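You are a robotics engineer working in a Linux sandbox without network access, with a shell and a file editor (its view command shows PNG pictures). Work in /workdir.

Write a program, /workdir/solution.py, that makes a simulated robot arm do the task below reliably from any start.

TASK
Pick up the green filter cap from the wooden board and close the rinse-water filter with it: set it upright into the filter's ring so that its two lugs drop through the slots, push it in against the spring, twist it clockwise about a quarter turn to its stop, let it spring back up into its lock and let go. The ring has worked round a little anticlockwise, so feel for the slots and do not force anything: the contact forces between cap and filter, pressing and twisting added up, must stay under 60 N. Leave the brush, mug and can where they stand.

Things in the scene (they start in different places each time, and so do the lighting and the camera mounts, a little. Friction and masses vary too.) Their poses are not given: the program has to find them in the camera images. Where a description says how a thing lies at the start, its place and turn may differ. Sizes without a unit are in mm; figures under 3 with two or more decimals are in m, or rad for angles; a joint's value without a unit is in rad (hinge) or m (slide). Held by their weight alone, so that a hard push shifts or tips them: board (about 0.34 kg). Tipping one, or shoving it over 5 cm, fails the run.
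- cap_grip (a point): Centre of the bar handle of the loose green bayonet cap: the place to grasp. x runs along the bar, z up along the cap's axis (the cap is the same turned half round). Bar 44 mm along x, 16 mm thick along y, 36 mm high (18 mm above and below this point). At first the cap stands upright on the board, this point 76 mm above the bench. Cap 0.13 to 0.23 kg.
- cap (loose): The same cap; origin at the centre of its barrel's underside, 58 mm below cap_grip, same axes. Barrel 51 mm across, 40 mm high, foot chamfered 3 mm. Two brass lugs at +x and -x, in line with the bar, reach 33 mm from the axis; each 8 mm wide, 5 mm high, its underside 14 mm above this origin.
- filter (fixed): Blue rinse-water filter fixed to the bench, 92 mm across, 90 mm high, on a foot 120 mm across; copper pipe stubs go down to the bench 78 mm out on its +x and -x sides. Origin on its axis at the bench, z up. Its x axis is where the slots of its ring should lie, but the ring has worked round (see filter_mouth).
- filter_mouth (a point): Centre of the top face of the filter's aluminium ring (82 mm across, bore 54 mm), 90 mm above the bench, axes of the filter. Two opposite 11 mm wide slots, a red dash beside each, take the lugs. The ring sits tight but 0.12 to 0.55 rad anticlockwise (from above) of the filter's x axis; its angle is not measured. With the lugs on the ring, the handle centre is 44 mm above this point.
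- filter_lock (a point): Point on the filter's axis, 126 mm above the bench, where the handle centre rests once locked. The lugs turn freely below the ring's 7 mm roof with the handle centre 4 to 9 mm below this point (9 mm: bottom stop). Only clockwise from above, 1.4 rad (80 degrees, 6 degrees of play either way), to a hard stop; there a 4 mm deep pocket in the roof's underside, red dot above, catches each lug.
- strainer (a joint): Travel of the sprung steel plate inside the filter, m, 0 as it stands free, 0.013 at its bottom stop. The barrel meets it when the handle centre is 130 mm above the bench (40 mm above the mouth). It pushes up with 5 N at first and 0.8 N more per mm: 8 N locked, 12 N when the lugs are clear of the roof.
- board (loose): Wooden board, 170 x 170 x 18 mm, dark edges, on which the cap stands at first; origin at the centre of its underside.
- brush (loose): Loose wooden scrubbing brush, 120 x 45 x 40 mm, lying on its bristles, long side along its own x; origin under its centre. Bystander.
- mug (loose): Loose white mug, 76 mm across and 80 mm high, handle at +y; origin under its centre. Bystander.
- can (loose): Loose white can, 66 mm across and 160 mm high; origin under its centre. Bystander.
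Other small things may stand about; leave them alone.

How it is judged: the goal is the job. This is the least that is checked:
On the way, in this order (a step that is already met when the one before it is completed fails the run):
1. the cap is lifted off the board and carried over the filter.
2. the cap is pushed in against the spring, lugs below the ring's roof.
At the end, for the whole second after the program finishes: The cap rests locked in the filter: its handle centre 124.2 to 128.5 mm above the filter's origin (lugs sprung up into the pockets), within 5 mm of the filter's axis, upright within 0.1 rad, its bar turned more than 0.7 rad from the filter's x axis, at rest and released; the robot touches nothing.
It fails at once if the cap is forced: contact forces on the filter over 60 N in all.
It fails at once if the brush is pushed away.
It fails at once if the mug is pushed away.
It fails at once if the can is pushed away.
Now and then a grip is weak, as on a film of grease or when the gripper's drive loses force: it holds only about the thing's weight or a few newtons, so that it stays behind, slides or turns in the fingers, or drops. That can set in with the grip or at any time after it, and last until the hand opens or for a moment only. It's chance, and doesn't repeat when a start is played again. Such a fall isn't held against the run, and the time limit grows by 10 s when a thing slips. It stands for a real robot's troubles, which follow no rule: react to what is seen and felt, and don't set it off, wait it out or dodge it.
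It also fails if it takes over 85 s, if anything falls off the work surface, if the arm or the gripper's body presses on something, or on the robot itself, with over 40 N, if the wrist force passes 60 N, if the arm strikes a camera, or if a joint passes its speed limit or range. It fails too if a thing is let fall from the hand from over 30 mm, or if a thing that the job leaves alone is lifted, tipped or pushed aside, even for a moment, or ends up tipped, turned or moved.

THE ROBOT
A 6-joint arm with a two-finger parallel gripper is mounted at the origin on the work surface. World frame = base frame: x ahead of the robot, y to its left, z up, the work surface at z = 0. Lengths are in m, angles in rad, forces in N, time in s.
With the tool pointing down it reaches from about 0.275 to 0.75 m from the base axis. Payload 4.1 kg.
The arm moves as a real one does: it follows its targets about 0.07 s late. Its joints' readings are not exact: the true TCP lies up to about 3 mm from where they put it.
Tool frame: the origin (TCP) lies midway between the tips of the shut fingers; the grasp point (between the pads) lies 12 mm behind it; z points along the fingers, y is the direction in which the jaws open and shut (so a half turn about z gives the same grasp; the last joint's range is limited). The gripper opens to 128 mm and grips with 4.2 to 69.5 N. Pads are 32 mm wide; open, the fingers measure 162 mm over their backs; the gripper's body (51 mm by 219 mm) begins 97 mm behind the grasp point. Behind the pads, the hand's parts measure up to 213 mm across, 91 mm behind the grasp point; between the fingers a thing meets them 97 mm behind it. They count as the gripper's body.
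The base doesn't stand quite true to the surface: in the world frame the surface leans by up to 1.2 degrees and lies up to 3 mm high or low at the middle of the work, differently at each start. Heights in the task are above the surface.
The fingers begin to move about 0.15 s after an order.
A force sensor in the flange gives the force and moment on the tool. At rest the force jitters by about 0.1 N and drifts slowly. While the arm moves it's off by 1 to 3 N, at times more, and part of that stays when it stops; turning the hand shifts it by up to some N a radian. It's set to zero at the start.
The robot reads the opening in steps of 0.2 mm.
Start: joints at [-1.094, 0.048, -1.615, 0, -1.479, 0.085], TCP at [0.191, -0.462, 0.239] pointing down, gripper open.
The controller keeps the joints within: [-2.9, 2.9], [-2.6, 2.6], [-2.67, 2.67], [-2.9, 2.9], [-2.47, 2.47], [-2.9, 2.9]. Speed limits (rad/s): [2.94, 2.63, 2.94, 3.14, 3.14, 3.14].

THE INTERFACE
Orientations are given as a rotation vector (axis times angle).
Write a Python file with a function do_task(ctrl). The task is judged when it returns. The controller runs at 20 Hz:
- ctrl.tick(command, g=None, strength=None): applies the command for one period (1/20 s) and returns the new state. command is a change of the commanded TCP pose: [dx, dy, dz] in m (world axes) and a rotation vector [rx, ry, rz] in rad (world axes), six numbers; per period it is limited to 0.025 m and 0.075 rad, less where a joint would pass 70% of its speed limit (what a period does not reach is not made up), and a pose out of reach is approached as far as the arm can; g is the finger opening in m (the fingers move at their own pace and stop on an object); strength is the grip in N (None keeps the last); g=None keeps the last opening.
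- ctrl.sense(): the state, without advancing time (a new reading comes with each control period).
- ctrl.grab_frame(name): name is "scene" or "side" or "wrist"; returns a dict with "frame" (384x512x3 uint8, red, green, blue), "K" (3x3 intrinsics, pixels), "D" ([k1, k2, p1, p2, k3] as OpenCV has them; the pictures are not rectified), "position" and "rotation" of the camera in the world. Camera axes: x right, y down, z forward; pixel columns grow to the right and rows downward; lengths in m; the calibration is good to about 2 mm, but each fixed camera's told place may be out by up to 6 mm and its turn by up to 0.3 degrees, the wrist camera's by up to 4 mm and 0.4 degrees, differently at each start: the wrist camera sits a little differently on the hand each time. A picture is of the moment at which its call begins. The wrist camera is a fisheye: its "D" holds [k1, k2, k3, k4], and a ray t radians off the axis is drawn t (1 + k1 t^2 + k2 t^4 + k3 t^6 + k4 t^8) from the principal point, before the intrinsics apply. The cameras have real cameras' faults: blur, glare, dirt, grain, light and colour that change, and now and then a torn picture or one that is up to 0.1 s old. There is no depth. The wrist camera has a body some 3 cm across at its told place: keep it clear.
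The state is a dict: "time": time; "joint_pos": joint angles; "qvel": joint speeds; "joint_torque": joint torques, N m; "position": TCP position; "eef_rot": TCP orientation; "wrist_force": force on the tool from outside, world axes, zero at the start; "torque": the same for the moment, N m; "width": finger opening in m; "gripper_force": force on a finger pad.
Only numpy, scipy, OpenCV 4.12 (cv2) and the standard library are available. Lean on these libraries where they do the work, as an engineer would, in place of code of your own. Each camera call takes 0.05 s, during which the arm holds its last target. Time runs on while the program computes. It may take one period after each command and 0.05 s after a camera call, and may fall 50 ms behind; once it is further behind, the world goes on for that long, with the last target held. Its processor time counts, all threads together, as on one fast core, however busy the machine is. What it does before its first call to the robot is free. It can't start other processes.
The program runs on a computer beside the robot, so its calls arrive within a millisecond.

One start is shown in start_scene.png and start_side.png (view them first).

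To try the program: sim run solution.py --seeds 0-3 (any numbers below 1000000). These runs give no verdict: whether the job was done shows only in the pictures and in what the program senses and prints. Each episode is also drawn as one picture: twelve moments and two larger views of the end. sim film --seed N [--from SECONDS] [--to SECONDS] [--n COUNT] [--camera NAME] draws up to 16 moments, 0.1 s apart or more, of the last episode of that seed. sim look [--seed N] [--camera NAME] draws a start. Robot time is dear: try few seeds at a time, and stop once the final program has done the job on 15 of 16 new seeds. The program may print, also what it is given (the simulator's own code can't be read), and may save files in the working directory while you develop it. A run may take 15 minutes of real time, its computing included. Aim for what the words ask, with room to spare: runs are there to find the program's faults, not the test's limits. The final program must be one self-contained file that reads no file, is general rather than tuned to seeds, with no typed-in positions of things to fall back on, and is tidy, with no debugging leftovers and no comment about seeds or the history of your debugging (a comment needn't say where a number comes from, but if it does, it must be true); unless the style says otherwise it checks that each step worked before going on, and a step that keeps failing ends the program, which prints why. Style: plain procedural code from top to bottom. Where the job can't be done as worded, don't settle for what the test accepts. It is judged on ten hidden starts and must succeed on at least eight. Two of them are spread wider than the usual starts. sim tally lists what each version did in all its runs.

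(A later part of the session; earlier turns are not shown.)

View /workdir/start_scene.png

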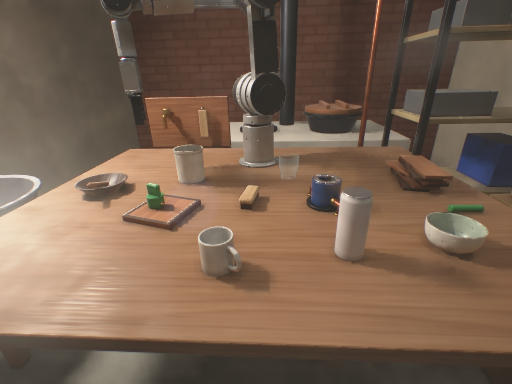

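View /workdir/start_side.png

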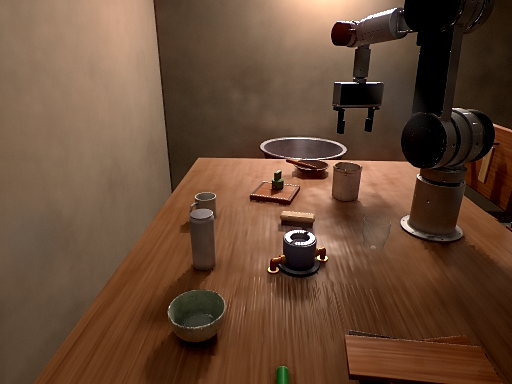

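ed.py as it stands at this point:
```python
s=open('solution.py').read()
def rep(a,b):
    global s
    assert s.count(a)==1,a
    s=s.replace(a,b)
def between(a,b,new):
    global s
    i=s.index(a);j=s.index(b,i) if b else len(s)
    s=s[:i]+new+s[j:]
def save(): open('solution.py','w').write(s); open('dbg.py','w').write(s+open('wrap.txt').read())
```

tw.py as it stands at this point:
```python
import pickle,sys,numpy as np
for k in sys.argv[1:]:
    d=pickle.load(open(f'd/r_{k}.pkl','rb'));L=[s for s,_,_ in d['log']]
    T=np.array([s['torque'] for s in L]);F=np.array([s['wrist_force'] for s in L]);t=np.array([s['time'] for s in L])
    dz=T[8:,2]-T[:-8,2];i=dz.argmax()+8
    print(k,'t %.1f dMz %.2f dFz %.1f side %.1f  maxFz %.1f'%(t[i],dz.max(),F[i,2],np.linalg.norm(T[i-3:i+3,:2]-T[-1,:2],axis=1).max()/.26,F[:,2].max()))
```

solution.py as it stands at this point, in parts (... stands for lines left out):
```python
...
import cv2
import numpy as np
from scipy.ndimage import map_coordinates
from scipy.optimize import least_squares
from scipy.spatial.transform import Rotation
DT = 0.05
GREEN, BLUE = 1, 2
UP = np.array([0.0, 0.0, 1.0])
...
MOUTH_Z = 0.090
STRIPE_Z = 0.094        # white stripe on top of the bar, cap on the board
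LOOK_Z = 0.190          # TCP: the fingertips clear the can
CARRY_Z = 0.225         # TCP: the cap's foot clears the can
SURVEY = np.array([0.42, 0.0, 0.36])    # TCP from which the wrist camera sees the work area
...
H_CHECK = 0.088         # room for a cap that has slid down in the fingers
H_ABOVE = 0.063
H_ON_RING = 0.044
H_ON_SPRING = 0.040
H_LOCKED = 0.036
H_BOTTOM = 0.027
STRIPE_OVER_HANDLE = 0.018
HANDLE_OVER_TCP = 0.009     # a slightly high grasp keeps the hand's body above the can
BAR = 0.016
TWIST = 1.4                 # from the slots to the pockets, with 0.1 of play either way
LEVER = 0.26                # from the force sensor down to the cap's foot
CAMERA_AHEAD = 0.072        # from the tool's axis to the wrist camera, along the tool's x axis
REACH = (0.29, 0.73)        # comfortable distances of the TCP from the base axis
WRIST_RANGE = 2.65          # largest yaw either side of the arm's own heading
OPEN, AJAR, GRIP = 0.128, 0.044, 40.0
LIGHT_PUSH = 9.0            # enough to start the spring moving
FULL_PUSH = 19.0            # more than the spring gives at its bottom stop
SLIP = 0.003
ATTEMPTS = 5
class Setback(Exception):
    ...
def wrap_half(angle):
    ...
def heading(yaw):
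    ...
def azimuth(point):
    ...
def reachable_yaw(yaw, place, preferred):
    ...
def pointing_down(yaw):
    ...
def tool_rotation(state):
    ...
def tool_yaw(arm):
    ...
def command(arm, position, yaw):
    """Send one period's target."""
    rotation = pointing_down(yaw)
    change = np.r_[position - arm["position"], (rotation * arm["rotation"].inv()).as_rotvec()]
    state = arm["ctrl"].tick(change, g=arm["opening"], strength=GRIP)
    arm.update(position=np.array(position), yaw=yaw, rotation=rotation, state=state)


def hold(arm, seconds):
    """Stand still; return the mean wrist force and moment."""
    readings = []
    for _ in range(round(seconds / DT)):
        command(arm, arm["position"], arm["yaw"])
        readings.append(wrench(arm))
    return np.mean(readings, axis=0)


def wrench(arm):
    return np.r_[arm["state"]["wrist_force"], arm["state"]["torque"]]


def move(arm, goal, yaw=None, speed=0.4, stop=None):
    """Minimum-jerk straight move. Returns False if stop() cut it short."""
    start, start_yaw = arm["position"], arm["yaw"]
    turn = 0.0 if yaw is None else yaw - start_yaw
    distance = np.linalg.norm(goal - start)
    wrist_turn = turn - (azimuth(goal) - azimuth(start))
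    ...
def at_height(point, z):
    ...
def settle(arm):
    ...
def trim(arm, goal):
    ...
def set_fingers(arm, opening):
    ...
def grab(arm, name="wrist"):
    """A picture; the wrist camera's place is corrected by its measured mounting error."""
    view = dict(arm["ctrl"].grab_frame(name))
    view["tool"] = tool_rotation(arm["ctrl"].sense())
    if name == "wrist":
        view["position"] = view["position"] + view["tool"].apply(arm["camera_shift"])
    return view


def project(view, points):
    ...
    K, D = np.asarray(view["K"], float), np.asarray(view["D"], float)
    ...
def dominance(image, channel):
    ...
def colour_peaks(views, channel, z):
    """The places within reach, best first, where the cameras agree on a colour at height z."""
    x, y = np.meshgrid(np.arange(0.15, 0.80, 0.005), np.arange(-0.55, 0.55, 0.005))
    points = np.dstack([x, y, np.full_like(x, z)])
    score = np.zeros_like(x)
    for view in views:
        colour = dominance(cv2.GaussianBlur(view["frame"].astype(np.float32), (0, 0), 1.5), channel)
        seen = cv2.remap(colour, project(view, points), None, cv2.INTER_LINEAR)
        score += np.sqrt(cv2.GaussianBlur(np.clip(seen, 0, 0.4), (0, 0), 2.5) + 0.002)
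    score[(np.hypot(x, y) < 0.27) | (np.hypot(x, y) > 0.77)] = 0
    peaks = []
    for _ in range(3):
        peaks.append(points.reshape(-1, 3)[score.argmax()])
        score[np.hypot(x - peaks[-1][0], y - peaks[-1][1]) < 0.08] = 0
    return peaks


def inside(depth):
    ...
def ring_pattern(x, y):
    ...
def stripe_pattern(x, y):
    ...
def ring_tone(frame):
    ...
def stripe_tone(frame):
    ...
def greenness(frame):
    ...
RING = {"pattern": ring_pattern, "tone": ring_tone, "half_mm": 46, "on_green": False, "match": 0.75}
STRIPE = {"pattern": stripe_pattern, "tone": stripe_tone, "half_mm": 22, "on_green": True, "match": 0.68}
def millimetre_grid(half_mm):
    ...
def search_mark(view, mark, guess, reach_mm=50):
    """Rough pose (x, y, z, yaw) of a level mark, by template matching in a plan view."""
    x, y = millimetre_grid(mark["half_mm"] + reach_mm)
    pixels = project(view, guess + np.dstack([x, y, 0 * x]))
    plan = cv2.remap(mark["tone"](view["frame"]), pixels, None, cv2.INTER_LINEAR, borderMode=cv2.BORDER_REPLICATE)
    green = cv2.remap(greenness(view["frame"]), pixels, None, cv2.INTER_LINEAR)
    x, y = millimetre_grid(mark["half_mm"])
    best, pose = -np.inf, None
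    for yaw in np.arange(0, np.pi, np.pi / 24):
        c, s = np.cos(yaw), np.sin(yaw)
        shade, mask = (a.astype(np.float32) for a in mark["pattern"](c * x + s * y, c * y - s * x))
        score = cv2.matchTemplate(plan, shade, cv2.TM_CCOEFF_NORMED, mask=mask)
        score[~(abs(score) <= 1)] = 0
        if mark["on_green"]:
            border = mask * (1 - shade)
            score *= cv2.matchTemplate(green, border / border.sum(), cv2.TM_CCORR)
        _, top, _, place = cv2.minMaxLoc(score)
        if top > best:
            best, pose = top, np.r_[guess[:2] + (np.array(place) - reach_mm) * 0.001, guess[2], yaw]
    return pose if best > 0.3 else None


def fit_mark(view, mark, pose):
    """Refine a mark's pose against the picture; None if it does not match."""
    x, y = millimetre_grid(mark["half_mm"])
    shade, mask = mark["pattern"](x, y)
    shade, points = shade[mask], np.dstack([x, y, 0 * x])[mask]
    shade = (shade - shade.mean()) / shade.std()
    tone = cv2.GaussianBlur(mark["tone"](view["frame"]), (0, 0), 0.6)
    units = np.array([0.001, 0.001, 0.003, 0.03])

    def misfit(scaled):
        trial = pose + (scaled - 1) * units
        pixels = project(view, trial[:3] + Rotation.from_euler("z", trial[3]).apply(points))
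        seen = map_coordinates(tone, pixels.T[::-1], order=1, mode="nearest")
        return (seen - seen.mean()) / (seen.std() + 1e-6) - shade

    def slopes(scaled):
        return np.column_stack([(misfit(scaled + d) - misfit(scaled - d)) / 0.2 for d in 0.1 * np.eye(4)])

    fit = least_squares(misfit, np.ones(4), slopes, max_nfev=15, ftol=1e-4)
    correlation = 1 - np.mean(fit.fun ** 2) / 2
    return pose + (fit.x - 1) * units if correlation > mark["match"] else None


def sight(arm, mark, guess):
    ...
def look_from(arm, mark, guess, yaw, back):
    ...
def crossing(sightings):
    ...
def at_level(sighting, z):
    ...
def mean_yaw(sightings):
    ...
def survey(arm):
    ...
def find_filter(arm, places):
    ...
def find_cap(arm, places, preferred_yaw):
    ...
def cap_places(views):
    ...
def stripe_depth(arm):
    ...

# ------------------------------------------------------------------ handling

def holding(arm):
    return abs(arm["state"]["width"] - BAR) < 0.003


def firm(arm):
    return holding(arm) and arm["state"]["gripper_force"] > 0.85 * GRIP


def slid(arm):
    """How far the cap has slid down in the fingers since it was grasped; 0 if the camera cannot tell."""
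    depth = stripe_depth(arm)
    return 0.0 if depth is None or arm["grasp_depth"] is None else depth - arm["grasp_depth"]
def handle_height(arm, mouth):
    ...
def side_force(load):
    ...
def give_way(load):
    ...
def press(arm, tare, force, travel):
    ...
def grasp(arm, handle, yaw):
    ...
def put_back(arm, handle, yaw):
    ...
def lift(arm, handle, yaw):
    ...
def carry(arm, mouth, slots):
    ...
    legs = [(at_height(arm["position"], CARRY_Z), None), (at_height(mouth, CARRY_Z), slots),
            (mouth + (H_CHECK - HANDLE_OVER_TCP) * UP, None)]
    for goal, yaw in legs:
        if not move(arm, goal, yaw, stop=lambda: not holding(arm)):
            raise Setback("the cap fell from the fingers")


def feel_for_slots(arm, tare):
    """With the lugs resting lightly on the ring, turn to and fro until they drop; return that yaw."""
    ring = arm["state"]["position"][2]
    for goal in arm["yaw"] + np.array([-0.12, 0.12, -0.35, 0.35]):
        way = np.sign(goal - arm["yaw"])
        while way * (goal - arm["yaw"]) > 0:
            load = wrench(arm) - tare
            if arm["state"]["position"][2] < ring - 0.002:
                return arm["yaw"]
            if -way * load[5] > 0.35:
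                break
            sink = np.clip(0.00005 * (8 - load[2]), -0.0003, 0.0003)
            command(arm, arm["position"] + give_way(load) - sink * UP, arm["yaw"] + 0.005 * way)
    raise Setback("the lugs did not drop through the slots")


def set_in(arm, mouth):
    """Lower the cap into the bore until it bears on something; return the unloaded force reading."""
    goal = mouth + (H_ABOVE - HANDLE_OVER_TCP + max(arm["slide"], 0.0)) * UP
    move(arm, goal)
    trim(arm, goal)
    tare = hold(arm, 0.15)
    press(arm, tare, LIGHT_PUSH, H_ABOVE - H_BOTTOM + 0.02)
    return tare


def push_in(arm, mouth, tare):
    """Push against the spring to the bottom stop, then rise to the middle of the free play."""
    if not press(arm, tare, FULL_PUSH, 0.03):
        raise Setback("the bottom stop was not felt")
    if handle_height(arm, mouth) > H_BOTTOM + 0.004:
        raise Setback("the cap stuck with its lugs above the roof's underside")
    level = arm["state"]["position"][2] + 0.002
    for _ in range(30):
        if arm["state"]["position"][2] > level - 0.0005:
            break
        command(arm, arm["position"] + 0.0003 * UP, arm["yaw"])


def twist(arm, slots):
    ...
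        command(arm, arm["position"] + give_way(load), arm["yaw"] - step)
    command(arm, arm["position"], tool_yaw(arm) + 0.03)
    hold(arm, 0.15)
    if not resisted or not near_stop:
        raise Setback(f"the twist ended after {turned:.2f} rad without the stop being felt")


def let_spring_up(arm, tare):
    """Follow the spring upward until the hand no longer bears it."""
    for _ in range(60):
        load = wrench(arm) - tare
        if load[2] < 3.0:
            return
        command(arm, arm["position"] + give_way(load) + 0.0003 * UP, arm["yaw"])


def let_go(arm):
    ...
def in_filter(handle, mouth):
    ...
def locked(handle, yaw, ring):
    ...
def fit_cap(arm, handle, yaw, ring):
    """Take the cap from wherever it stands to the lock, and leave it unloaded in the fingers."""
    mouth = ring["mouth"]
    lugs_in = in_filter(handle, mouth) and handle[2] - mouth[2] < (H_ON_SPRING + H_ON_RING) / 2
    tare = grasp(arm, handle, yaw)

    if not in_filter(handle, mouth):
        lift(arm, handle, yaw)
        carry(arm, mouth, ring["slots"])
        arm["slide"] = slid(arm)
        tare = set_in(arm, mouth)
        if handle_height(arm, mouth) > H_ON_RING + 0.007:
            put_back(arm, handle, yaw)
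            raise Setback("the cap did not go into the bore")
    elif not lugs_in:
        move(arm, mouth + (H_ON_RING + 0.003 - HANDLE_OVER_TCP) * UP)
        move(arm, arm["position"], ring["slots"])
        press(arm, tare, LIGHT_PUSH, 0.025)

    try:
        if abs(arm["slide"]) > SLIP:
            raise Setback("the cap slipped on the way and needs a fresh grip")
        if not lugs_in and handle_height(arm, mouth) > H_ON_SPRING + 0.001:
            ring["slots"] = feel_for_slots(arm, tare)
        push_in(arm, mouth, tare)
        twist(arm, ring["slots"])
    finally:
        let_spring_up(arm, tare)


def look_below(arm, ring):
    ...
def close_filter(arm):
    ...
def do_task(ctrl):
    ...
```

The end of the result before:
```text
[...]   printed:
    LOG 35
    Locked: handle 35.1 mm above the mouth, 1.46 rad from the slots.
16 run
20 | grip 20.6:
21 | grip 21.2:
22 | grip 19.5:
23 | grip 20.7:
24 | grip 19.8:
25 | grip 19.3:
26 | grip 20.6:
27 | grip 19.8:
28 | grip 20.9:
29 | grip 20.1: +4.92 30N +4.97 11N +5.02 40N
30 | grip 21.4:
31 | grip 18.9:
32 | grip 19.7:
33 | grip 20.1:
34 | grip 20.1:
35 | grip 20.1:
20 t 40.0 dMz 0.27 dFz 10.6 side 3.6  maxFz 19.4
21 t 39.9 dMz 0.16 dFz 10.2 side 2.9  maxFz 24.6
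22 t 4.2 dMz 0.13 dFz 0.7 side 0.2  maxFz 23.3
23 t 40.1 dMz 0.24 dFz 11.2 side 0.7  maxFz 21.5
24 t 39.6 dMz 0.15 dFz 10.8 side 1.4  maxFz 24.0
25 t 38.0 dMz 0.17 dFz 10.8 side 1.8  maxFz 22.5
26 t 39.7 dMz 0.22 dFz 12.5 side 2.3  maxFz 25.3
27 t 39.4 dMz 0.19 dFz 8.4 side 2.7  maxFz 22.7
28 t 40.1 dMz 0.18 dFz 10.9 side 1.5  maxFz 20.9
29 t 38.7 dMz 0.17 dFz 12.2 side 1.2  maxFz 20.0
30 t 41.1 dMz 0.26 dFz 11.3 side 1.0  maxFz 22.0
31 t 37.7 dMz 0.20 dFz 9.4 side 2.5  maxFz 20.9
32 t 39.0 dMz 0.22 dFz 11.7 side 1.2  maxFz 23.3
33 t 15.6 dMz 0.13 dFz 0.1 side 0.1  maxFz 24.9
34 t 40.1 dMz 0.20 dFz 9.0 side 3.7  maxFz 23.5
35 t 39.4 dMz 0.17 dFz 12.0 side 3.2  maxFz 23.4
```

```bash
cd /workdir; cat > replay.py <<'E'
import pickle,sys,numpy as np,io,contextlib
src=open('solution.py').read()
src=src.replace('    return pose + (fit.x - 1)','    N.setdefault(mark["half_mm"],[]).append(correlation)\n    return pose + (fit.x - 1)')
src=src.replace('    level = arm["state"]["position"][2] + 0.002','    N["bottom"]=handle_height(arm,mouth)\n    level = arm["state"]["position"][2] + 0.002')
src=src.replace('        let_spring_up(arm, tare)','        let_spring_up(arm, tare);N["rest"]=handle_height(arm,mouth);N["cap"]=handle;N["m"]=mouth;N["sl"]=arm["slide"]')
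src=src.replace('        peaks.append(','        N.setdefault("pk",[]).append(score.max())\n        peaks.append(')
class C:
    def __init__(s,d): s.d=d;s.i=0;s.j=0
    def sense(s): return s.cur if s.i+s.j else s.d['s0']
    def tick(s,*a,**k): s.cur=s.d['log'][s.i][0];s.i+=1;return s.cur
    def grab_frame(s,n): f=s.d['fr'][s.j];s.j+=1;s.cur=f['s'];return f
np.set_printoptions(precision=2,suppress=True,linewidth=200)
for k in sys.argv[1:]:
    d=pickle.load(open(f'd/r_{k}.pkl','rb'));ns={'N':{}};exec(src,ns);o=io.StringIO()
    try:
        with contextlib.redirect_stdout(o): ns['do_task'](C(d))
    except Exception as e: print(k,'ERR',repr(e))
    N=ns['N']
    if 'rest' in N: print(k,'bottom %.1f rise %.1f slide %.1f'%(N['bottom']*1e3,(N['rest']-N['bottom'])*1e3,N['sl']*1e3),'ring %.2f stripe %.2f'%(min(N[46]),min(N[22])),len(d['fr']),np.array(N['pk'])[[0,1,3,4]],N['cap'][:2],N['m'][:2],o.getvalue()[15:20])
E
python3 replay.py $(seq 20 35); python3 - <<'E'
import cv2,numpy as np,glob
fs=sorted(glob.glob('/workdir/pics/film_*_1[01][0-9].png'));print(len(fs))
im=[cv2.resize(cv2.imread(f)[675:],(800,300),interpolation=cv2.INTER_AREA) for f in fs[:12]]
cv2.imwrite('/workdir/m.png',np.vstack([np.hstack(im[i:i+2]) for i in range(0,12,2)]))
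E
```

View /workdir/m.png

```text
20 bottom 27.4 rise 8.8 slide 0.4 ring 0.93 stripe 0.87 23 [0.88 0.59 1.21 0.6 ] [0.4  0.22] [ 0.51 -0.23] 36.4 
21 bottom 28.7 rise 9.0 slide -1.1 ring 0.91 stripe 0.73 23 [1.51 0.84 1.55 0.68] [ 0.62 -0.33] [0.61 0.08] 36.1 
22 bottom 26.7 rise 9.1 slide 0.1 ring 0.92 stripe 0.84 23 [1.47 0.86 1.63 0.44] [0.64 0.15] [ 0.61 -0.1 ] 38.7 
23 bottom 27.4 rise 9.1 slide -0.3 ring 0.94 stripe 0.76 23 [1.2  0.64 1.38 0.48] [ 0.52 -0.16] [0.6  0.15] 34.7 
24 bottom 25.1 rise 8.8 slide 1.9 ring 0.86 stripe 0.73 23 [1.16 0.7  1.39 0.66] [ 0.51 -0.16] [0.55 0.26] 36.5 
25 bottom 25.9 rise 8.7 slide 1.4 ring 0.91 stripe 0.84 23 [1.32 0.6  1.36 0.53] [ 0.59 -0.05] [0.54 0.16] 36.9 
26 bottom 28.2 rise 8.6 slide -0.3 ring 0.87 stripe 0.81 23 [1.28 0.7  1.76 0.48] [0.46 0.18] [ 0.51 -0.26] 37.0 
27 bottom 26.9 rise 8.8 slide 0.6 ring 0.95 stripe 0.79 23 [1.42 0.67 1.77 0.64] [ 0.57 -0.36] [0.46 0.09] 36.1 
28 bottom 28.0 rise 9.0 slide 0.5 ring 0.95 stripe 0.83 23 [1.34 0.85 1.68 0.65] [ 0.61 -0.24] [0.49 0.14] 38.2 
29 bottom 28.9 rise 7.7 slide 2.9 ring 0.94 stripe 0.88 23 [0.81 0.52 1.3  0.52] [0.46 0.26] [ 0.48 -0.21] 35.7 
30 bottom 26.1 rise 9.1 slide 0.3 ring 0.92 stripe 0.94 23 [1.45 1.09 1.7  0.59] [0.49 0.06] [ 0.46 -0.19] 34.8 
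31 bottom 27.7 rise 8.9 slide -0.6 ring 0.93 stripe 0.86 23 [1.06 0.73 1.56 0.57] [ 0.58 -0.1 ] [0.55 0.1 ] 36.3 
32 bottom 25.4 rise 9.1 slide 1.0 ring 0.95 stripe 0.79 23 [1.06 0.59 1.72 0.58] [ 0.5  -0.18] [0.46 0.1 ] 35.7 
33 bottom 28.3 rise 9.1 slide -1.2 ring 0.95 stripe 0.89 23 [1.06 0.66 1.64 0.52] [ 0.64 -0.09] [0.55 0.2 ] 36.3 
34 bottom 28.2 rise 8.7 slide -1.1 ring 0.92 stripe 0.90 23 [1.37 0.9  1.51 0.49] [0.65 0.26] [ 0.59 -0.22] 35.9 
35 bottom 30.2 rise 8.8 slide -1.2 ring 0.93 stripe 0.88 23 [1.55 0.85 1.57 0.52] [0.65 0.17] [ 0.39 -0.18] 35.1 
16
```

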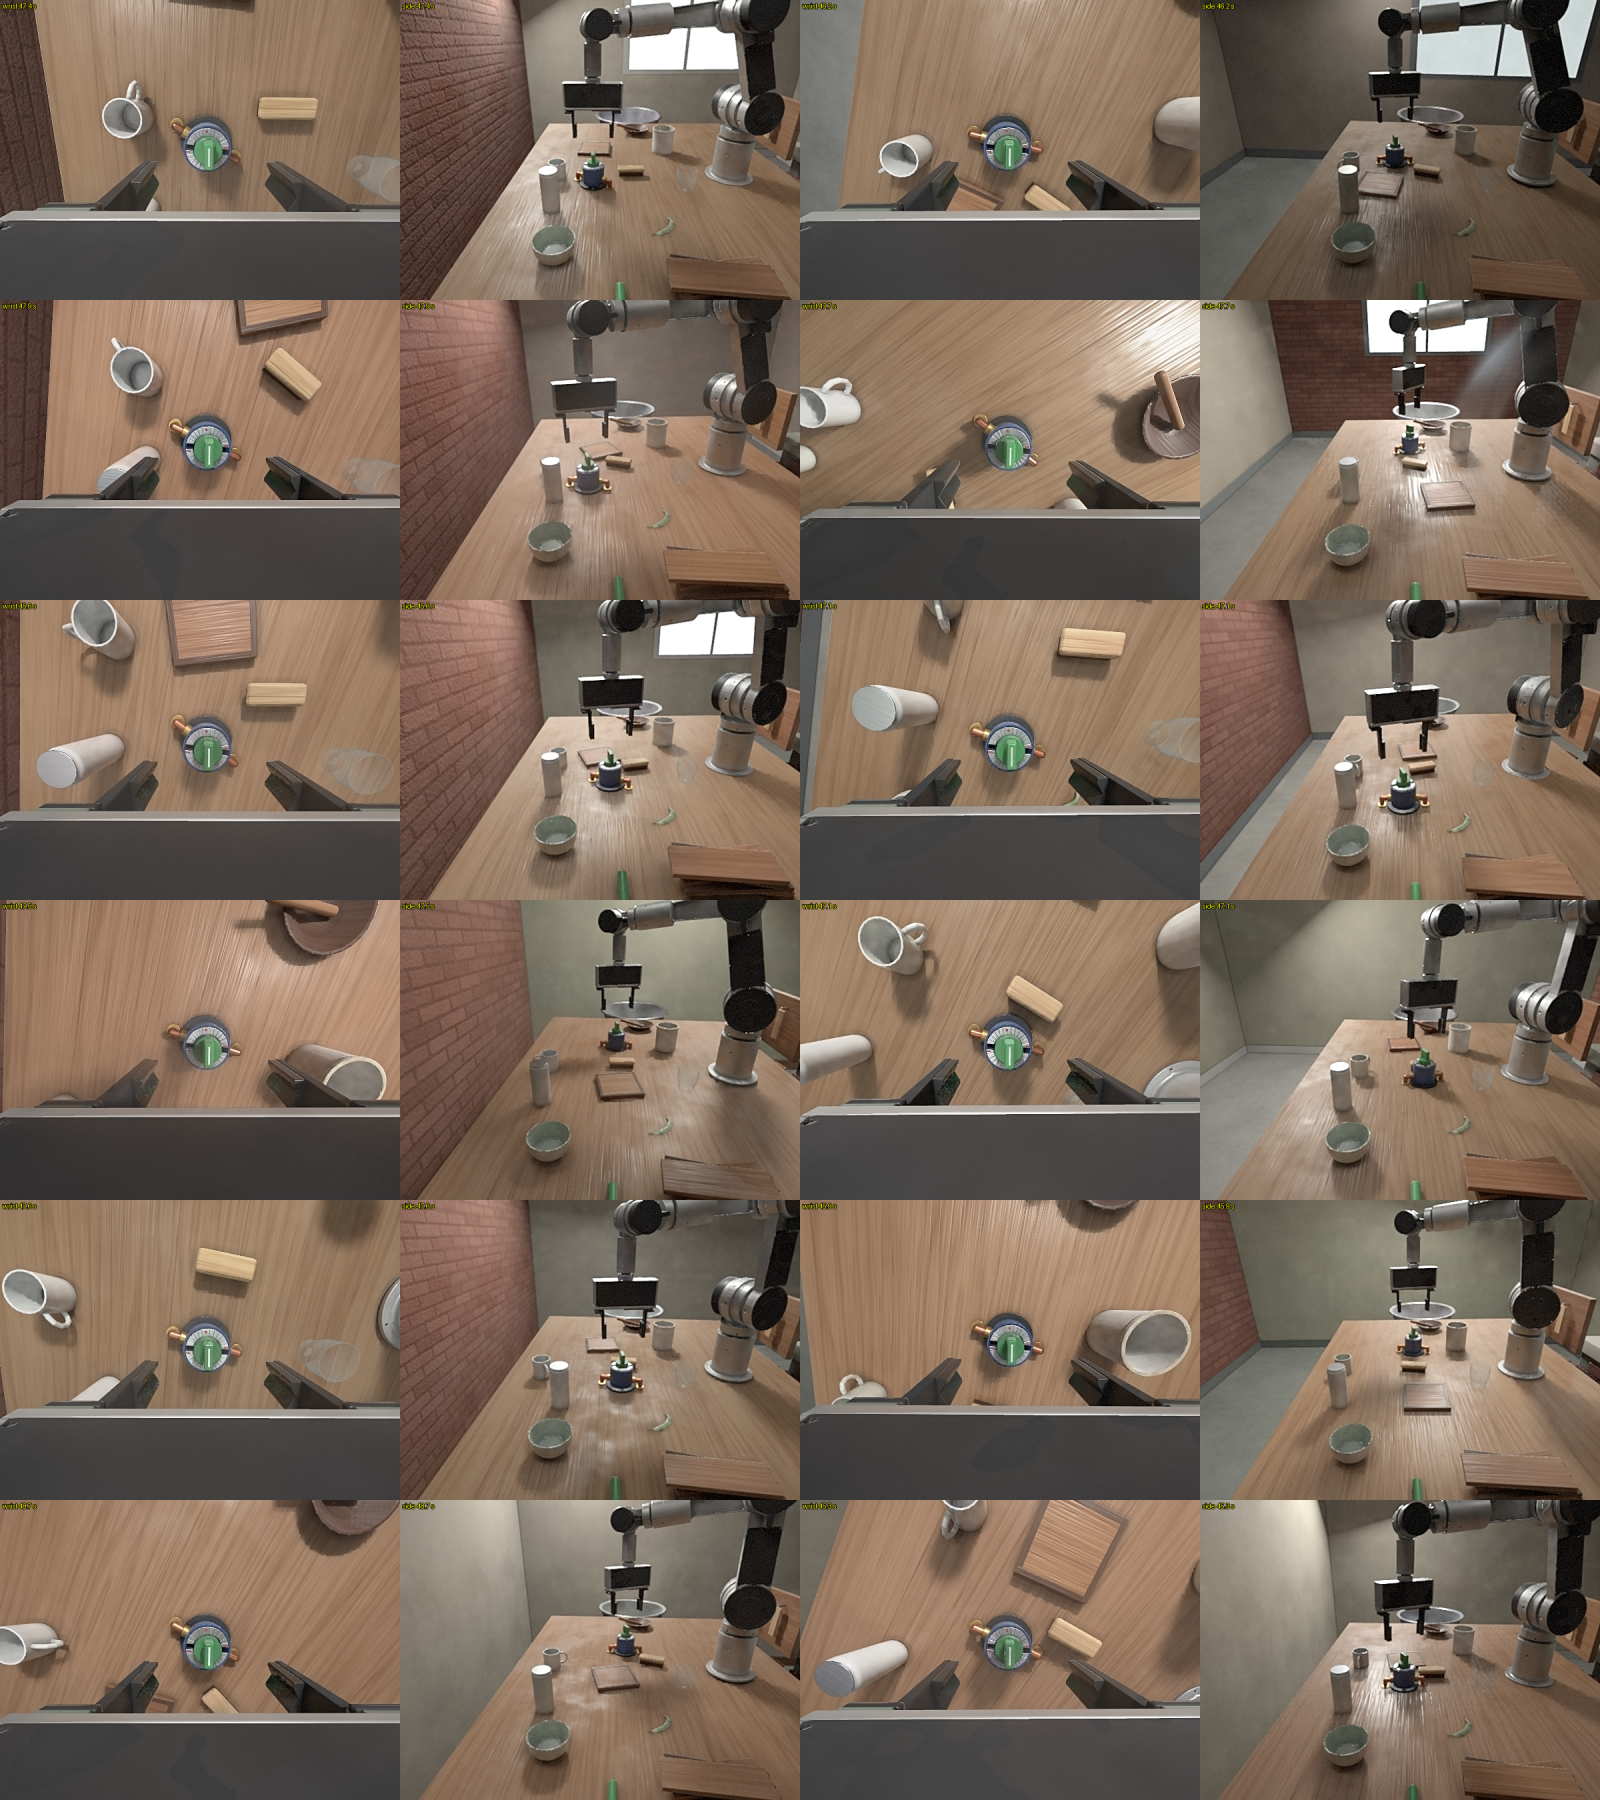

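```bash
cd /workdir; python3 - <<'E'
from ed import *
rep('H_BOTTOM + 0.004:','H_BOTTOM + 0.006:')
rep('''    view = dict(arm["ctrl"].grab_frame(name))
    view["tool"] = tool_rotation(arm["ctrl"].sense())
''','''    tool = tool_rotation(arm["ctrl"].sense())
    view = dict(arm["ctrl"].grab_frame(name), tool=tool)
''')
rep('view["position"] + view["tool"].apply(arm["camera_shift"])','view["position"] + tool.apply(arm["camera_shift"])')
between('def carry','def feel_for_slots','''def convey(arm, goal, yaw=None):
    """Move with the cap in the hand."""
    if not move(arm, goal, yaw, stop=lambda: not holding(arm)):
        raise Setback("the cap fell from the fingers")


def carry(arm, mouth, slots):
    """Bring the cap over the mouth, its lugs over the slots."""
    convey(arm, at_height(arm["position"], CARRY_Z))
    convey(arm, at_height(mouth, CARRY_Z), slots)
    convey(arm, mouth + (H_CHECK - HANDLE_OVER_TCP) * UP)


''')
rep('''    move(arm, goal)
    trim(arm, goal)
    tare = hold(arm, 0.15)
    press(arm, tare, LIGHT_PUSH, H_ABOVE - H_BOTTOM + 0.02)
''','''    convey(arm, goal)
    trim(arm, goal)
    tare = hold(arm, 0.15)
    if holding(arm):
        press(arm, tare, LIGHT_PUSH, H_ABOVE - H_BOTTOM + 0.02)
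    if not holding(arm):
        raise Setback("the cap fell from the fingers")
''')
rep('''    ring = arm["state"]["position"][2]
''','''    resting = arm["state"]["position"][2]
''')
rep('< ring - 0.002','< resting - 0.002')
rep('''def firm(arm):
''','''def firm(arm):
    """Is the bar held with about the force ordered?"""
''')
rep('''def wrench(arm):
    return np.r_[arm["state"]["wrist_force"], arm["state"]["torque"]]


''','')
rep('def hold(arm','''def wrench(arm):
    return np.r_[arm["state"]["wrist_force"], arm["state"]["torque"]]


def hold(arm''')
rep('''    plan = cv2.remap(mark["tone"](view["frame"]), pixels, None, cv2.INTER_LINEAR, borderMode=cv2.BORDER_REPLICATE)''','''    plan = cv2.remap(mark["tone"](view["frame"]), pixels, None, cv2.INTER_LINEAR,
                     borderMode=cv2.BORDER_REPLICATE)''')
save()
E
cat solution.py; python3 -m pyflakes solution.py 2>&1 | head
```

```text
"""Close the rinse-water filter with its bayonet cap.

The cameras give the filter's mouth, its slots and the cap's bar; the wrist
force sensor guides the insertion, the twist and the rise into the lock.
Lengths are in m, angles in rad, forces in N. The tool always points down and
"yaw" is the heading of its x axis, anticlockwise from above.
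"""
import cv2
import numpy as np
from scipy.ndimage import map_coordinates
from scipy.optimize import least_squares
from scipy.spatial.transform import Rotation

DT = 0.05
GREEN, BLUE = 1, 2
UP = np.array([0.0, 0.0, 1.0])

# Heights above the bench.
MOUTH_Z = 0.090
STRIPE_Z = 0.094        # white stripe on top of the bar, cap on the board
LOOK_Z = 0.190          # TCP: the fingertips clear the can
CARRY_Z = 0.225         # TCP: the cap's foot clears the can
SURVEY = np.array([0.42, 0.0, 0.36])    # TCP from which the wrist camera sees the work area

# Heights of the handle centre above the mouth.
H_CHECK = 0.088         # room for a cap that has slid down in the fingers
H_ABOVE = 0.063
H_ON_RING = 0.044
H_ON_SPRING = 0.040
H_LOCKED = 0.036
H_BOTTOM = 0.027

STRIPE_OVER_HANDLE = 0.018
HANDLE_OVER_TCP = 0.009     # a slightly high grasp keeps the hand's body above the can
BAR = 0.016
TWIST = 1.4                 # from the slots to the pockets, with 0.1 of play either way
LEVER = 0.26                # from the force sensor down to the cap's foot
CAMERA_AHEAD = 0.072        # from the tool's axis to the wrist camera, along the tool's x axis
REACH = (0.29, 0.73)        # comfortable distances of the TCP from the base axis
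WRIST_RANGE = 2.65          # largest yaw either side of the arm's own heading

OPEN, AJAR, GRIP = 0.128, 0.044, 40.0
LIGHT_PUSH = 9.0            # enough to start the spring moving
FULL_PUSH = 19.0            # more than the spring gives at its bottom stop
SLIP = 0.003
ATTEMPTS = 5


class Setback(Exception):
    """A step did not work; the text says how."""


# ------------------------------------------------------------------ motion

def wrap_half(angle):
    """The equivalent angle within a quarter turn of zero, for things the same turned half round."""
    return (angle + np.pi / 2) % np.pi - np.pi / 2


def heading(yaw):
    return np.array([np.cos(yaw), np.sin(yaw), 0.0])


def azimuth(point):
    return np.arctan2(point[1], point[0])


def reachable_yaw(yaw, place, preferred):
    """Of the yaws half a turn apart, the one nearest `preferred` that the wrist can take at `place`."""
    slack = WRIST_RANGE - np.pi / 2
    preferred = np.clip(preferred, azimuth(place) - slack, azimuth(place) + slack)
    return preferred + wrap_half(yaw - preferred)


def pointing_down(yaw):
    return Rotation.from_euler("xz", [np.pi, yaw])


def tool_rotation(state):
    return Rotation.from_rotvec(state["eef_rot"])


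def tool_yaw(arm):
    """The measured yaw, on the same branch as the commanded one."""
    return arm["yaw"] + wrap_half(azimuth(tool_rotation(arm["state"]).apply([1, 0, 0])) - arm["yaw"])


def command(arm, position, yaw):
    """Send one period's target."""
    rotation = pointing_down(yaw)
    change = np.r_[position - arm["position"], (rotation * arm["rotation"].inv()).as_rotvec()]
    state = arm["ctrl"].tick(change, g=arm["opening"], strength=GRIP)
    arm.update(position=np.array(position), yaw=yaw, rotation=rotation, state=state)


def wrench(arm):
    return np.r_[arm["state"]["wrist_force"], arm["state"]["torque"]]


def hold(arm, seconds):
    """Stand still; return the mean wrist force and moment."""
    readings = []
    for _ in range(round(seconds / DT)):
        command(arm, arm["position"], arm["yaw"])
        readings.append(wrench(arm))
    return np.mean(readings, axis=0)


def move(arm, goal, yaw=None, speed=0.4, stop=None):
    """Minimum-jerk straight move. Returns False if stop() cut it short."""
    start, start_yaw = arm["position"], arm["yaw"]
    turn = 0.0 if yaw is None else yaw - start_yaw
    distance = np.linalg.norm(goal - start)
    wrist_turn = turn - (azimuth(goal) - azimuth(start))
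    duration = max(1.875 * max(distance / speed, abs(turn) / 1.45, abs(wrist_turn) / 1.7),
                   0.3 + 2.6 * np.sqrt(distance))
    for u in np.linspace(0, 1, int(duration / DT) + 2)[1:]:
        share = u ** 3 * (10 - 15 * u + 6 * u * u)
        command(arm, start + share * (goal - start), start_yaw + share * turn)
        if stop and stop():
            return False
    return True


def at_height(point, z):
    return np.array([point[0], point[1], z])


def settle(arm):
    """Let the arm come to rest; if the controller cut a move short, go on from where it really is."""
    hold(arm, 0.3)
    state = arm["state"]
    if np.linalg.norm(state["position"] - arm["position"]) > 0.008 or abs(tool_yaw(arm) - arm["yaw"]) > 0.02:
        goal, yaw = arm["position"], arm["yaw"]
        arm.update(position=np.array(state["position"]), yaw=tool_yaw(arm), rotation=tool_rotation(state))
        move(arm, goal, yaw)
        hold(arm, 0.3)


def trim(arm, goal):
    """Take out the servo's standing error in x and y."""
    settle(arm)
    for _ in range(8):
        error = np.clip(goal - arm["state"]["position"], -0.002, 0.002)
        command(arm, arm["position"] + 0.15 * at_height(error, 0.0), arm["yaw"])


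def set_fingers(arm, opening):
    """Order an opening and wait until the fingers stand."""
    arm["opening"] = opening
    hold(arm, 0.3)
    for _ in range(40):
        before = arm["state"]["width"]
        hold(arm, 0.1)
        if abs(arm["state"]["width"] - before) < 0.0003:
            return


# ------------------------------------------------------------------ vision

def grab(arm, name="wrist"):
    """A picture; the wrist camera's place is corrected by its measured mounting error."""
    tool = tool_rotation(arm["ctrl"].sense())
    view = dict(arm["ctrl"].grab_frame(name), tool=tool)
    if name == "wrist":
        view["position"] = view["position"] + tool.apply(arm["camera_shift"])
    return view


def project(view, points):
    """Pixels of an array of world points."""
    local = Rotation.from_rotvec(view["rotation"]).inv().apply(points.reshape(-1, 3) - view["position"])
    local[:, 2] = np.maximum(local[:, 2], 1e-3)
    K, D = np.asarray(view["K"], float), np.asarray(view["D"], float)
    if len(D) == 4:
        pixels = cv2.fisheye.distortPoints((local[:, :2] / local[:, 2:])[None], K, D)
    else:
        pixels = cv2.projectPoints(local, np.zeros(3), np.zeros(3), K, D)[0]
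    return pixels.reshape(*points.shape[:-1], 2).astype(np.float32)


def dominance(image, channel):
    """Log ratio of one colour channel to the stronger of the other two."""
    level = np.log(image + 8.0)
    return level[..., channel] - np.delete(level, channel, axis=-1).max(axis=-1)


def colour_peaks(views, channel, z):
    """The places within reach, best first, where the cameras agree on a colour at height z."""
    x, y = np.meshgrid(np.arange(0.15, 0.80, 0.005), np.arange(-0.55, 0.55, 0.005))
    points = np.dstack([x, y, np.full_like(x, z)])
    score = np.zeros_like(x)
    for view in views:
        colour = dominance(cv2.GaussianBlur(view["frame"].astype(np.float32), (0, 0), 1.5), channel)
        seen = cv2.remap(colour, project(view, points), None, cv2.INTER_LINEAR)
        score += np.sqrt(cv2.GaussianBlur(np.clip(seen, 0, 0.4), (0, 0), 2.5) + 0.002)
    score[(np.hypot(x, y) < 0.27) | (np.hypot(x, y) > 0.77)] = 0
    peaks = []
    for _ in range(3):
        peaks.append(points.reshape(-1, 3)[score.argmax()])
        score[np.hypot(x - peaks[-1][0], y - peaks[-1][1]) < 0.08] = 0
    return peaks


def inside(depth):
    """Soft edge: 1 where depth is positive, 0 where it is negative."""
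    return 0.5 + 0.5 * np.tanh(depth / 0.0007)


def ring_pattern(x, y):
    """Brightness of the slotted ring in its own plane, and where that holds."""
    r = np.hypot(x, y)
    return inside(r - 0.027) * inside(0.041 - r) * inside(abs(y) - 0.0055), r < 0.045


def stripe_pattern(x, y):
    """Brightness of the bar's top with its white stripe, and where that holds."""
    return inside(0.0145 - abs(x)) * inside(0.002 - abs(y)), (abs(x) < 0.0205) & (abs(y) < 0.006)


def ring_tone(frame):
    """The red channel: the ring is bright in it, the blue housing dark."""
    return frame[..., 0].astype(np.float32)


def stripe_tone(frame):
    """About 1 on wood and white and low on green, in light, shadow and glare alike."""
    image = cv2.GaussianBlur(frame.astype(np.float32), (0, 0), 0.5)
    veil = np.percentile(image[::4, ::4], 3, axis=(0, 1)).astype(np.float32)
    red, green, blue = cv2.split(np.maximum(image - 0.35 * veil, 0))
    ratio = (red + blue) / (2 * green + 4)
    return np.minimum(ratio / np.median(ratio[:256:4, ::4]), 1.05)


def greenness(frame):
    """1 where the picture is clearly greener than the bench, 0 elsewhere."""
    red, green, blue = cv2.split(cv2.GaussianBlur(frame.astype(np.float32), (0, 0), 0.7))
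    ratio = (red + blue + 2) / (2 * green + 2)
    return np.clip((0.94 - ratio / np.median(ratio[:256:4, ::4])) / 0.15, 0, 1)


RING = {"pattern": ring_pattern, "tone": ring_tone, "half_mm": 46, "on_green": False, "match": 0.75}
STRIPE = {"pattern": stripe_pattern, "tone": stripe_tone, "half_mm": 22, "on_green": True, "match": 0.68}


def millimetre_grid(half_mm):
    ticks = np.arange(-half_mm, half_mm + 1) * 0.001
    return np.meshgrid(ticks, ticks)


def search_mark(view, mark, guess, reach_mm=50):
    """Rough pose (x, y, z, yaw) of a level mark, by template matching in a plan view."""
    x, y = millimetre_grid(mark["half_mm"] + reach_mm)
    pixels = project(view, guess + np.dstack([x, y, 0 * x]))
    plan = cv2.remap(mark["tone"](view["frame"]), pixels, None, cv2.INTER_LINEAR,
                     borderMode=cv2.BORDER_REPLICATE)
    green = cv2.remap(greenness(view["frame"]), pixels, None, cv2.INTER_LINEAR)
    x, y = millimetre_grid(mark["half_mm"])
    best, pose = -np.inf, None
    for yaw in np.arange(0, np.pi, np.pi / 24):
        c, s = np.cos(yaw), np.sin(yaw)
        shade, mask = (a.astype(np.float32) for a in mark["pattern"](c * x + s * y, c * y - s * x))
        score = cv2.matchTemplate(plan, shade, cv2.TM_CCOEFF_NORMED, mask=mask)
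        score[~(abs(score) <= 1)] = 0
        if mark["on_green"]:
            border = mask * (1 - shade)
            score *= cv2.matchTemplate(green, border / border.sum(), cv2.TM_CCORR)
        _, top, _, place = cv2.minMaxLoc(score)
        if top > best:
            best, pose = top, np.r_[guess[:2] + (np.array(place) - reach_mm) * 0.001, guess[2], yaw]
    return pose if best > 0.3 else None


def fit_mark(view, mark, pose):
    """Refine a mark's pose against the picture; None if it does not match."""
    x, y = millimetre_grid(mark["half_mm"])
    shade, mask = mark["pattern"](x, y)
    shade, points = shade[mask], np.dstack([x, y, 0 * x])[mask]
    shade = (shade - shade.mean()) / shade.std()
    tone = cv2.GaussianBlur(mark["tone"](view["frame"]), (0, 0), 0.6)
    units = np.array([0.001, 0.001, 0.003, 0.03])

    def misfit(scaled):
        trial = pose + (scaled - 1) * units
        pixels = project(view, trial[:3] + Rotation.from_euler("z", trial[3]).apply(points))
        seen = map_coordinates(tone, pixels.T[::-1], order=1, mode="nearest")
        return (seen - seen.mean()) / (seen.std() + 1e-6) - shade

    def slopes(scaled):
        return np.column_stack([(misfit(scaled + d) - misfit(scaled - d)) / 0.2 for d in 0.1 * np.eye(4)])

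    fit = least_squares(misfit, np.ones(4), slopes, max_nfev=15, ftol=1e-4)
    correlation = 1 - np.mean(fit.fun ** 2) / 2
    return pose + (fit.x - 1) * units if correlation > mark["match"] else None


def sight(arm, mark, guess):
    """Pose of a mark and the picture it is from, once two pictures agree on it; None if it is not there."""
    found = []
    for _ in range(5):
        view = grab(arm)
        pose = fit_mark(view, mark, found[-1][0]) if found else None
        if pose is None:
            pose = search_mark(view, mark, guess)
            pose = None if pose is None else fit_mark(view, mark, pose)
        if pose is None:
            continue
        pixel = project(view, pose[:3])
        for other_pose, other_pixel in found:
            if np.linalg.norm(pixel - other_pixel) < 0.7 and abs(wrap_half(pose[3] - other_pose[3])) < 0.025:
                return pose, view
        found.append((pose, pixel))
    return None


def look_from(arm, mark, guess, yaw, back):
    """Sight a mark with the tool's axis `back` short of it, along the tool's x axis."""
    arm["opening"] = OPEN
    station = guess - back * heading(yaw)
    station = np.clip(np.linalg.norm(station[:2]), *REACH) * heading(azimuth(station))
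    move(arm, at_height(station, max(LOOK_Z, guess[2] + 0.07)), yaw)
    settle(arm)
    return sight(arm, mark, guess)


def crossing(sightings):
    """The point nearest to the lines of sight."""
    across, offsets = [], []
    for pose, view in sightings:
        ray = pose[:3] - view["position"]
        across.append(np.eye(3) - np.outer(ray, ray) / (ray @ ray))
        offsets.append(across[-1] @ view["position"])
    return np.linalg.lstsq(np.vstack(across), np.concatenate(offsets), rcond=None)[0]


def at_level(sighting, z):
    """Where a line of sight meets the height z."""
    pose, view = sighting
    ray = pose[:3] - view["position"]
    return view["position"] + ray * (z - view["position"][2]) / ray[2]


def mean_yaw(sightings):
    first = sightings[0][0][3]
    return first + np.mean([wrap_half(pose[3] - first) for pose, _ in sightings])


def survey(arm):
    """Pictures of the whole work area from all three cameras."""
    arm["opening"] = OPEN
    views = [grab(arm, "scene"), grab(arm, "side")]
    move(arm, SURVEY, 0.0)
    hold(arm, 0.15)
    return views + [grab(arm)]


def find_filter(arm, places):
    """Centre of the mouth and yaw of the slots.

    Two looks from different places give the height. The third is half a turn from the second, so
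    the wrist camera's mounting error drops out of their mean; their difference measures that error.
    """
    for place in places:
        yaw = azimuth(place) - np.pi / 2
        first = look_from(arm, RING, at_height(place, MOUTH_Z), yaw, 0.075)
        second = first and look_from(arm, RING, first[0][:3], yaw, 0.0)
        third = second and look_from(arm, RING, second[0][:3], yaw + np.pi, 0.0)
        if third:
            z = crossing([first, second])[2]
            a, b = at_level(second, z), at_level(third, z)
            arm["camera_shift"] = third[1]["tool"].inv().apply((a - b) / 2)
            mouth = (a + b) / 2
            return mouth, reachable_yaw(mean_yaw([first, second, third]), mouth, azimuth(mouth) + TWIST / 2)
    raise Setback("the filter's ring was not found")


def find_cap(arm, places, preferred_yaw):
    """Handle centre and bar yaw of the upright cap, trying the places in turn; None if it is at none."""
    for place in places:
        yaw = np.clip(arm["yaw"], azimuth(place) - 1.0, azimuth(place) + 1.0)
        first = look_from(arm, STRIPE, place, yaw, 0.075)
        second = first and look_from(arm, STRIPE, first[0][:3], reachable_yaw(first[0][3], place, preferred_yaw), 0.0)
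        if second:
            yaw = arm["yaw"] + wrap_half(mean_yaw([first, second]) - arm["yaw"])
            return crossing([first, second]) - STRIPE_OVER_HANDLE * UP, yaw
    return None


def cap_places(views):
    return [at_height(peak, STRIPE_Z) for peak in colour_peaks(views, GREEN, 0.055)]


def stripe_depth(arm):
    """How far below the camera the held cap's stripe is, taking it to lie on the tool's axis; None if unseen."""
    seen = sight(arm, STRIPE, arm["state"]["position"] + (HANDLE_OVER_TCP + STRIPE_OVER_HANDLE) * UP)
    if not seen:
        return None
    pose, view = seen
    ray = view["tool"].inv().apply(pose[:3] - view["position"])
    return CAMERA_AHEAD * ray[2] / -ray[0]


# ------------------------------------------------------------------ handling

def holding(arm):
    return abs(arm["state"]["width"] - BAR) < 0.003


def firm(arm):
    """Is the bar held with about the force ordered?"""
    return holding(arm) and arm["state"]["gripper_force"] > 0.85 * GRIP


def slid(arm):
    """How far the cap has slid down in the fingers since it was grasped; 0 if the camera cannot tell."""
    depth = stripe_depth(arm)
    return 0.0 if depth is None or arm["grasp_depth"] is None else depth - arm["grasp_depth"]


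def handle_height(arm, mouth):
    return arm["state"]["position"][2] + HANDLE_OVER_TCP - arm["slide"] - mouth[2]


def side_force(load):
    """Sideways force on the cap, taken from the moment, which drifts far less as the hand turns."""
    return np.array([-load[4], load[3], 0.0]) / LEVER


def give_way(load):
    """One period's sideways step that eases a sideways force."""
    force = side_force(load)
    size = np.linalg.norm(force)
    return force / max(size, 1e-6) * np.clip(0.00004 * (size - 1.2), 0.0, 0.0002)


def press(arm, tare, force, travel):
    """Creep down, giving way sideways, until `force` pushes back. False if `travel` is used up first."""
    floor = arm["position"][2] - travel
    pushed = 0
    while arm["position"][2] > floor:
        load = wrench(arm) - tare
        if load[2] < force:
            sink = np.clip(0.00006 * (force - load[2]), 0.0002, 0.00045)
        else:
            sink = -0.0002 if load[2] > force + 4 else 0.0
            pushed += 1
            if pushed >= (3 if np.linalg.norm(side_force(load)) < 3 else 20):
                return True
        command(arm, arm["position"] + give_way(load) - sink * UP, arm["yaw"])
    return False


def grasp(arm, handle, yaw):
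    """Close the fingers on the bar; return the unloaded force reading."""
    goal = handle - HANDLE_OVER_TCP * UP
    arm["opening"] = AJAR
    move(arm, at_height(goal, arm["position"][2]), yaw)
    move(arm, goal + 0.035 * UP)
    tare = hold(arm, 0.15)
    if not move(arm, goal, speed=0.07, stop=lambda: wrench(arm)[2] - tare[2] > 6):
        raise Setback("the hand met something on its way down to the bar")
    trim(arm, goal)
    tare = hold(arm, 0.15)
    set_fingers(arm, 0.0)
    if not holding(arm):
        raise Setback("the bar is not between the fingers")
    arm.update(slide=0.0, grasp_depth=stripe_depth(arm))
    return tare


def put_back(arm, handle, yaw):
    """Stand the cap down, by feel, where it was picked up."""
    if np.linalg.norm((arm["position"] - handle)[:2]) > 0.01:
        move(arm, at_height(arm["position"], CARRY_Z))
        move(arm, at_height(handle, CARRY_Z), yaw)
    if arm["position"][2] > handle[2] + 0.025:
        move(arm, handle + 0.025 * UP)
    if holding(arm):
        tare = hold(arm, 0.1)
        move(arm, handle - HANDLE_OVER_TCP * UP, speed=0.02, stop=lambda: wrench(arm)[2] - tare[2] > 4)


def lift(arm, handle, yaw):
    """Lift the cap just clear of the ground and check that it comes along."""
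    move(arm, arm["position"] + 0.012 * UP)
    if abs(slid(arm)) > SLIP or not firm(arm):
        put_back(arm, handle, yaw)
        raise Setback("the grip was too weak to lift the cap")


def convey(arm, goal, yaw=None):
    """Move with the cap in the hand."""
    if not move(arm, goal, yaw, stop=lambda: not holding(arm)):
        raise Setback("the cap fell from the fingers")


def carry(arm, mouth, slots):
    """Bring the cap over the mouth, its lugs over the slots."""
    convey(arm, at_height(arm["position"], CARRY_Z))
    convey(arm, at_height(mouth, CARRY_Z), slots)
    convey(arm, mouth + (H_CHECK - HANDLE_OVER_TCP) * UP)


def feel_for_slots(arm, tare):
    """With the lugs resting lightly on the ring, turn to and fro until they drop; return that yaw."""
    resting = arm["state"]["position"][2]
    for goal in arm["yaw"] + np.array([-0.12, 0.12, -0.35, 0.35]):
        way = np.sign(goal - arm["yaw"])
        while way * (goal - arm["yaw"]) > 0:
            load = wrench(arm) - tare
            if arm["state"]["position"][2] < resting - 0.002:
                return arm["yaw"]
            if -way * load[5] > 0.35:
                break
            sink = np.clip(0.00005 * (8 - load[2]), -0.0003, 0.0003)
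            command(arm, arm["position"] + give_way(load) - sink * UP, arm["yaw"] + 0.005 * way)
    raise Setback("the lugs did not drop through the slots")


def set_in(arm, mouth):
    """Lower the cap into the bore until it bears on something; return the unloaded force reading."""
    goal = mouth + (H_ABOVE - HANDLE_OVER_TCP + max(arm["slide"], 0.0)) * UP
    convey(arm, goal)
    trim(arm, goal)
    tare = hold(arm, 0.15)
    if holding(arm):
        press(arm, tare, LIGHT_PUSH, H_ABOVE - H_BOTTOM + 0.02)
    if not holding(arm):
        raise Setback("the cap fell from the fingers")
    return tare


def push_in(arm, mouth, tare):
    """Push against the spring to the bottom stop, then rise to the middle of the free play."""
    if not press(arm, tare, FULL_PUSH, 0.03):
        raise Setback("the bottom stop was not felt")
    if handle_height(arm, mouth) > H_BOTTOM + 0.006:
        raise Setback("the cap stuck with its lugs above the roof's underside")
    level = arm["state"]["position"][2] + 0.002
    for _ in range(30):
        if arm["state"]["position"][2] > level - 0.0005:
            break
        command(arm, arm["position"] + 0.0003 * UP, arm["yaw"])


def twist(arm, slots):
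    """Turn clockwise until the stop is felt, creeping where the lugs may meet something."""
    tare = hold(arm, 0.2)
    width, drag = arm["state"]["width"], 0.0
    while True:
        turned = slots - arm["yaw"]
        load = wrench(arm) - tare
        near_stop = turned > TWIST - 0.02
        resisted = load[5] - drag > (0.18 if near_stop else 0.35)
        if resisted or arm["state"]["width"] > width + 0.001 or turned > TWIST + 0.2:
            break
        if not near_stop:
            drag += 0.05 * (load[5] - drag)
        step = np.clip(min(0.3 * (turned - 0.08), 0.2 * (TWIST - turned)), 0.0025 if near_stop else 0.005, 0.03)
        command(arm, arm["position"] + give_way(load), arm["yaw"] - step)
    command(arm, arm["position"], tool_yaw(arm) + 0.03)
    hold(arm, 0.15)
    if not resisted or not near_stop:
        raise Setback(f"the twist ended after {turned:.2f} rad without the stop being felt")


def let_spring_up(arm, tare):
    """Follow the spring upward until the hand no longer bears it."""
    for _ in range(60):
        load = wrench(arm) - tare
        if load[2] < 3.0:
            return
        command(arm, arm["position"] + give_way(load) + 0.0003 * UP, arm["yaw"])


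def let_go(arm):
    set_fingers(arm, AJAR)
    move(arm, at_height(arm["position"], max(LOOK_Z, arm["position"][2])))


# ------------------------------------------------------------------ the task

def in_filter(handle, mouth):
    return np.linalg.norm((handle - mouth)[:2]) < 0.008 and handle[2] - mouth[2] < H_ON_RING + 0.005


def locked(handle, yaw, ring):
    """Is the cap's bar at the height and the turn of the lock?"""
    return (in_filter(handle, ring["mouth"]) and H_LOCKED - 0.003 < handle[2] - ring["mouth"][2] < H_ON_SPRING
            and -0.1 < wrap_half(ring["slots"] - TWIST - yaw) < 0.13)


def fit_cap(arm, handle, yaw, ring):
    """Take the cap from wherever it stands to the lock, and leave it unloaded in the fingers."""
    mouth = ring["mouth"]
    lugs_in = in_filter(handle, mouth) and handle[2] - mouth[2] < (H_ON_SPRING + H_ON_RING) / 2
    tare = grasp(arm, handle, yaw)

    if not in_filter(handle, mouth):
        lift(arm, handle, yaw)
        carry(arm, mouth, ring["slots"])
        arm["slide"] = slid(arm)
        tare = set_in(arm, mouth)
        if handle_height(arm, mouth) > H_ON_RING + 0.007:
            put_back(arm, handle, yaw)
            raise Setback("the cap did not go into the bore")
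    elif not lugs_in:
        move(arm, mouth + (H_ON_RING + 0.003 - HANDLE_OVER_TCP) * UP)
        move(arm, arm["position"], ring["slots"])
        press(arm, tare, LIGHT_PUSH, 0.025)

    try:
        if abs(arm["slide"]) > SLIP:
            raise Setback("the cap slipped on the way and needs a fresh grip")
        if not lugs_in and handle_height(arm, mouth) > H_ON_SPRING + 0.001:
            ring["slots"] = feel_for_slots(arm, tare)
        push_in(arm, mouth, tare)
        twist(arm, ring["slots"])
    finally:
        let_spring_up(arm, tare)


def look_below(arm, ring):
    """Handle centre and bar yaw of the cap that was just let go; None if it is not upright below the hand."""
    if np.linalg.norm((arm["position"] - ring["mouth"])[:2]) < 0.03:
        return find_cap(arm, [ring["mouth"] + (H_LOCKED + STRIPE_OVER_HANDLE) * UP], ring["slots"] - TWIST / 2)
    return find_cap(arm, [at_height(arm["position"], STRIPE_Z)], ring["slots"])


def close_filter(arm):
    """Find filter and cap, then fit the cap until the camera sees it locked."""
    views = survey(arm)
    mouth, slots = find_filter(arm, colour_peaks(views, BLUE, 0.05))
    ring = {"mouth": mouth, "slots": slots}
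    cap = find_cap(arm, cap_places(views), slots)
    for _ in range(ATTEMPTS):
        cap = cap or find_cap(arm, cap_places(survey(arm)), ring["slots"])
        if cap is None:
            raise Setback("the cap was not found standing upright")
        try:
            fit_cap(arm, *cap, ring)
        except Setback as why:
            print(f"At {arm['state']['time']:.1f} s {why}.")
        let_go(arm)
        cap = look_below(arm, ring)
        if cap and locked(*cap, ring):
            handle, yaw = cap
            print(f"Locked: handle {1000 * (handle[2] - mouth[2]):.1f} mm above the mouth, "
                  f"{TWIST + wrap_half(ring['slots'] - TWIST - yaw):.2f} rad from the slots.")
            return
    raise Setback(f"the cap is not locked after {ATTEMPTS} attempts")


def do_task(ctrl):
    cv2.setNumThreads(1)
    state = ctrl.sense()
    arm = {"ctrl": ctrl, "state": state, "position": np.array(state["position"]),
           "rotation": tool_rotation(state), "yaw": azimuth(tool_rotation(state).apply([1, 0, 0])),
           "opening": OPEN, "camera_shift": np.zeros(3)}
    try:
        close_filter(arm)
    except Setback as why:
        print(f"Giving up: {why}.")
```

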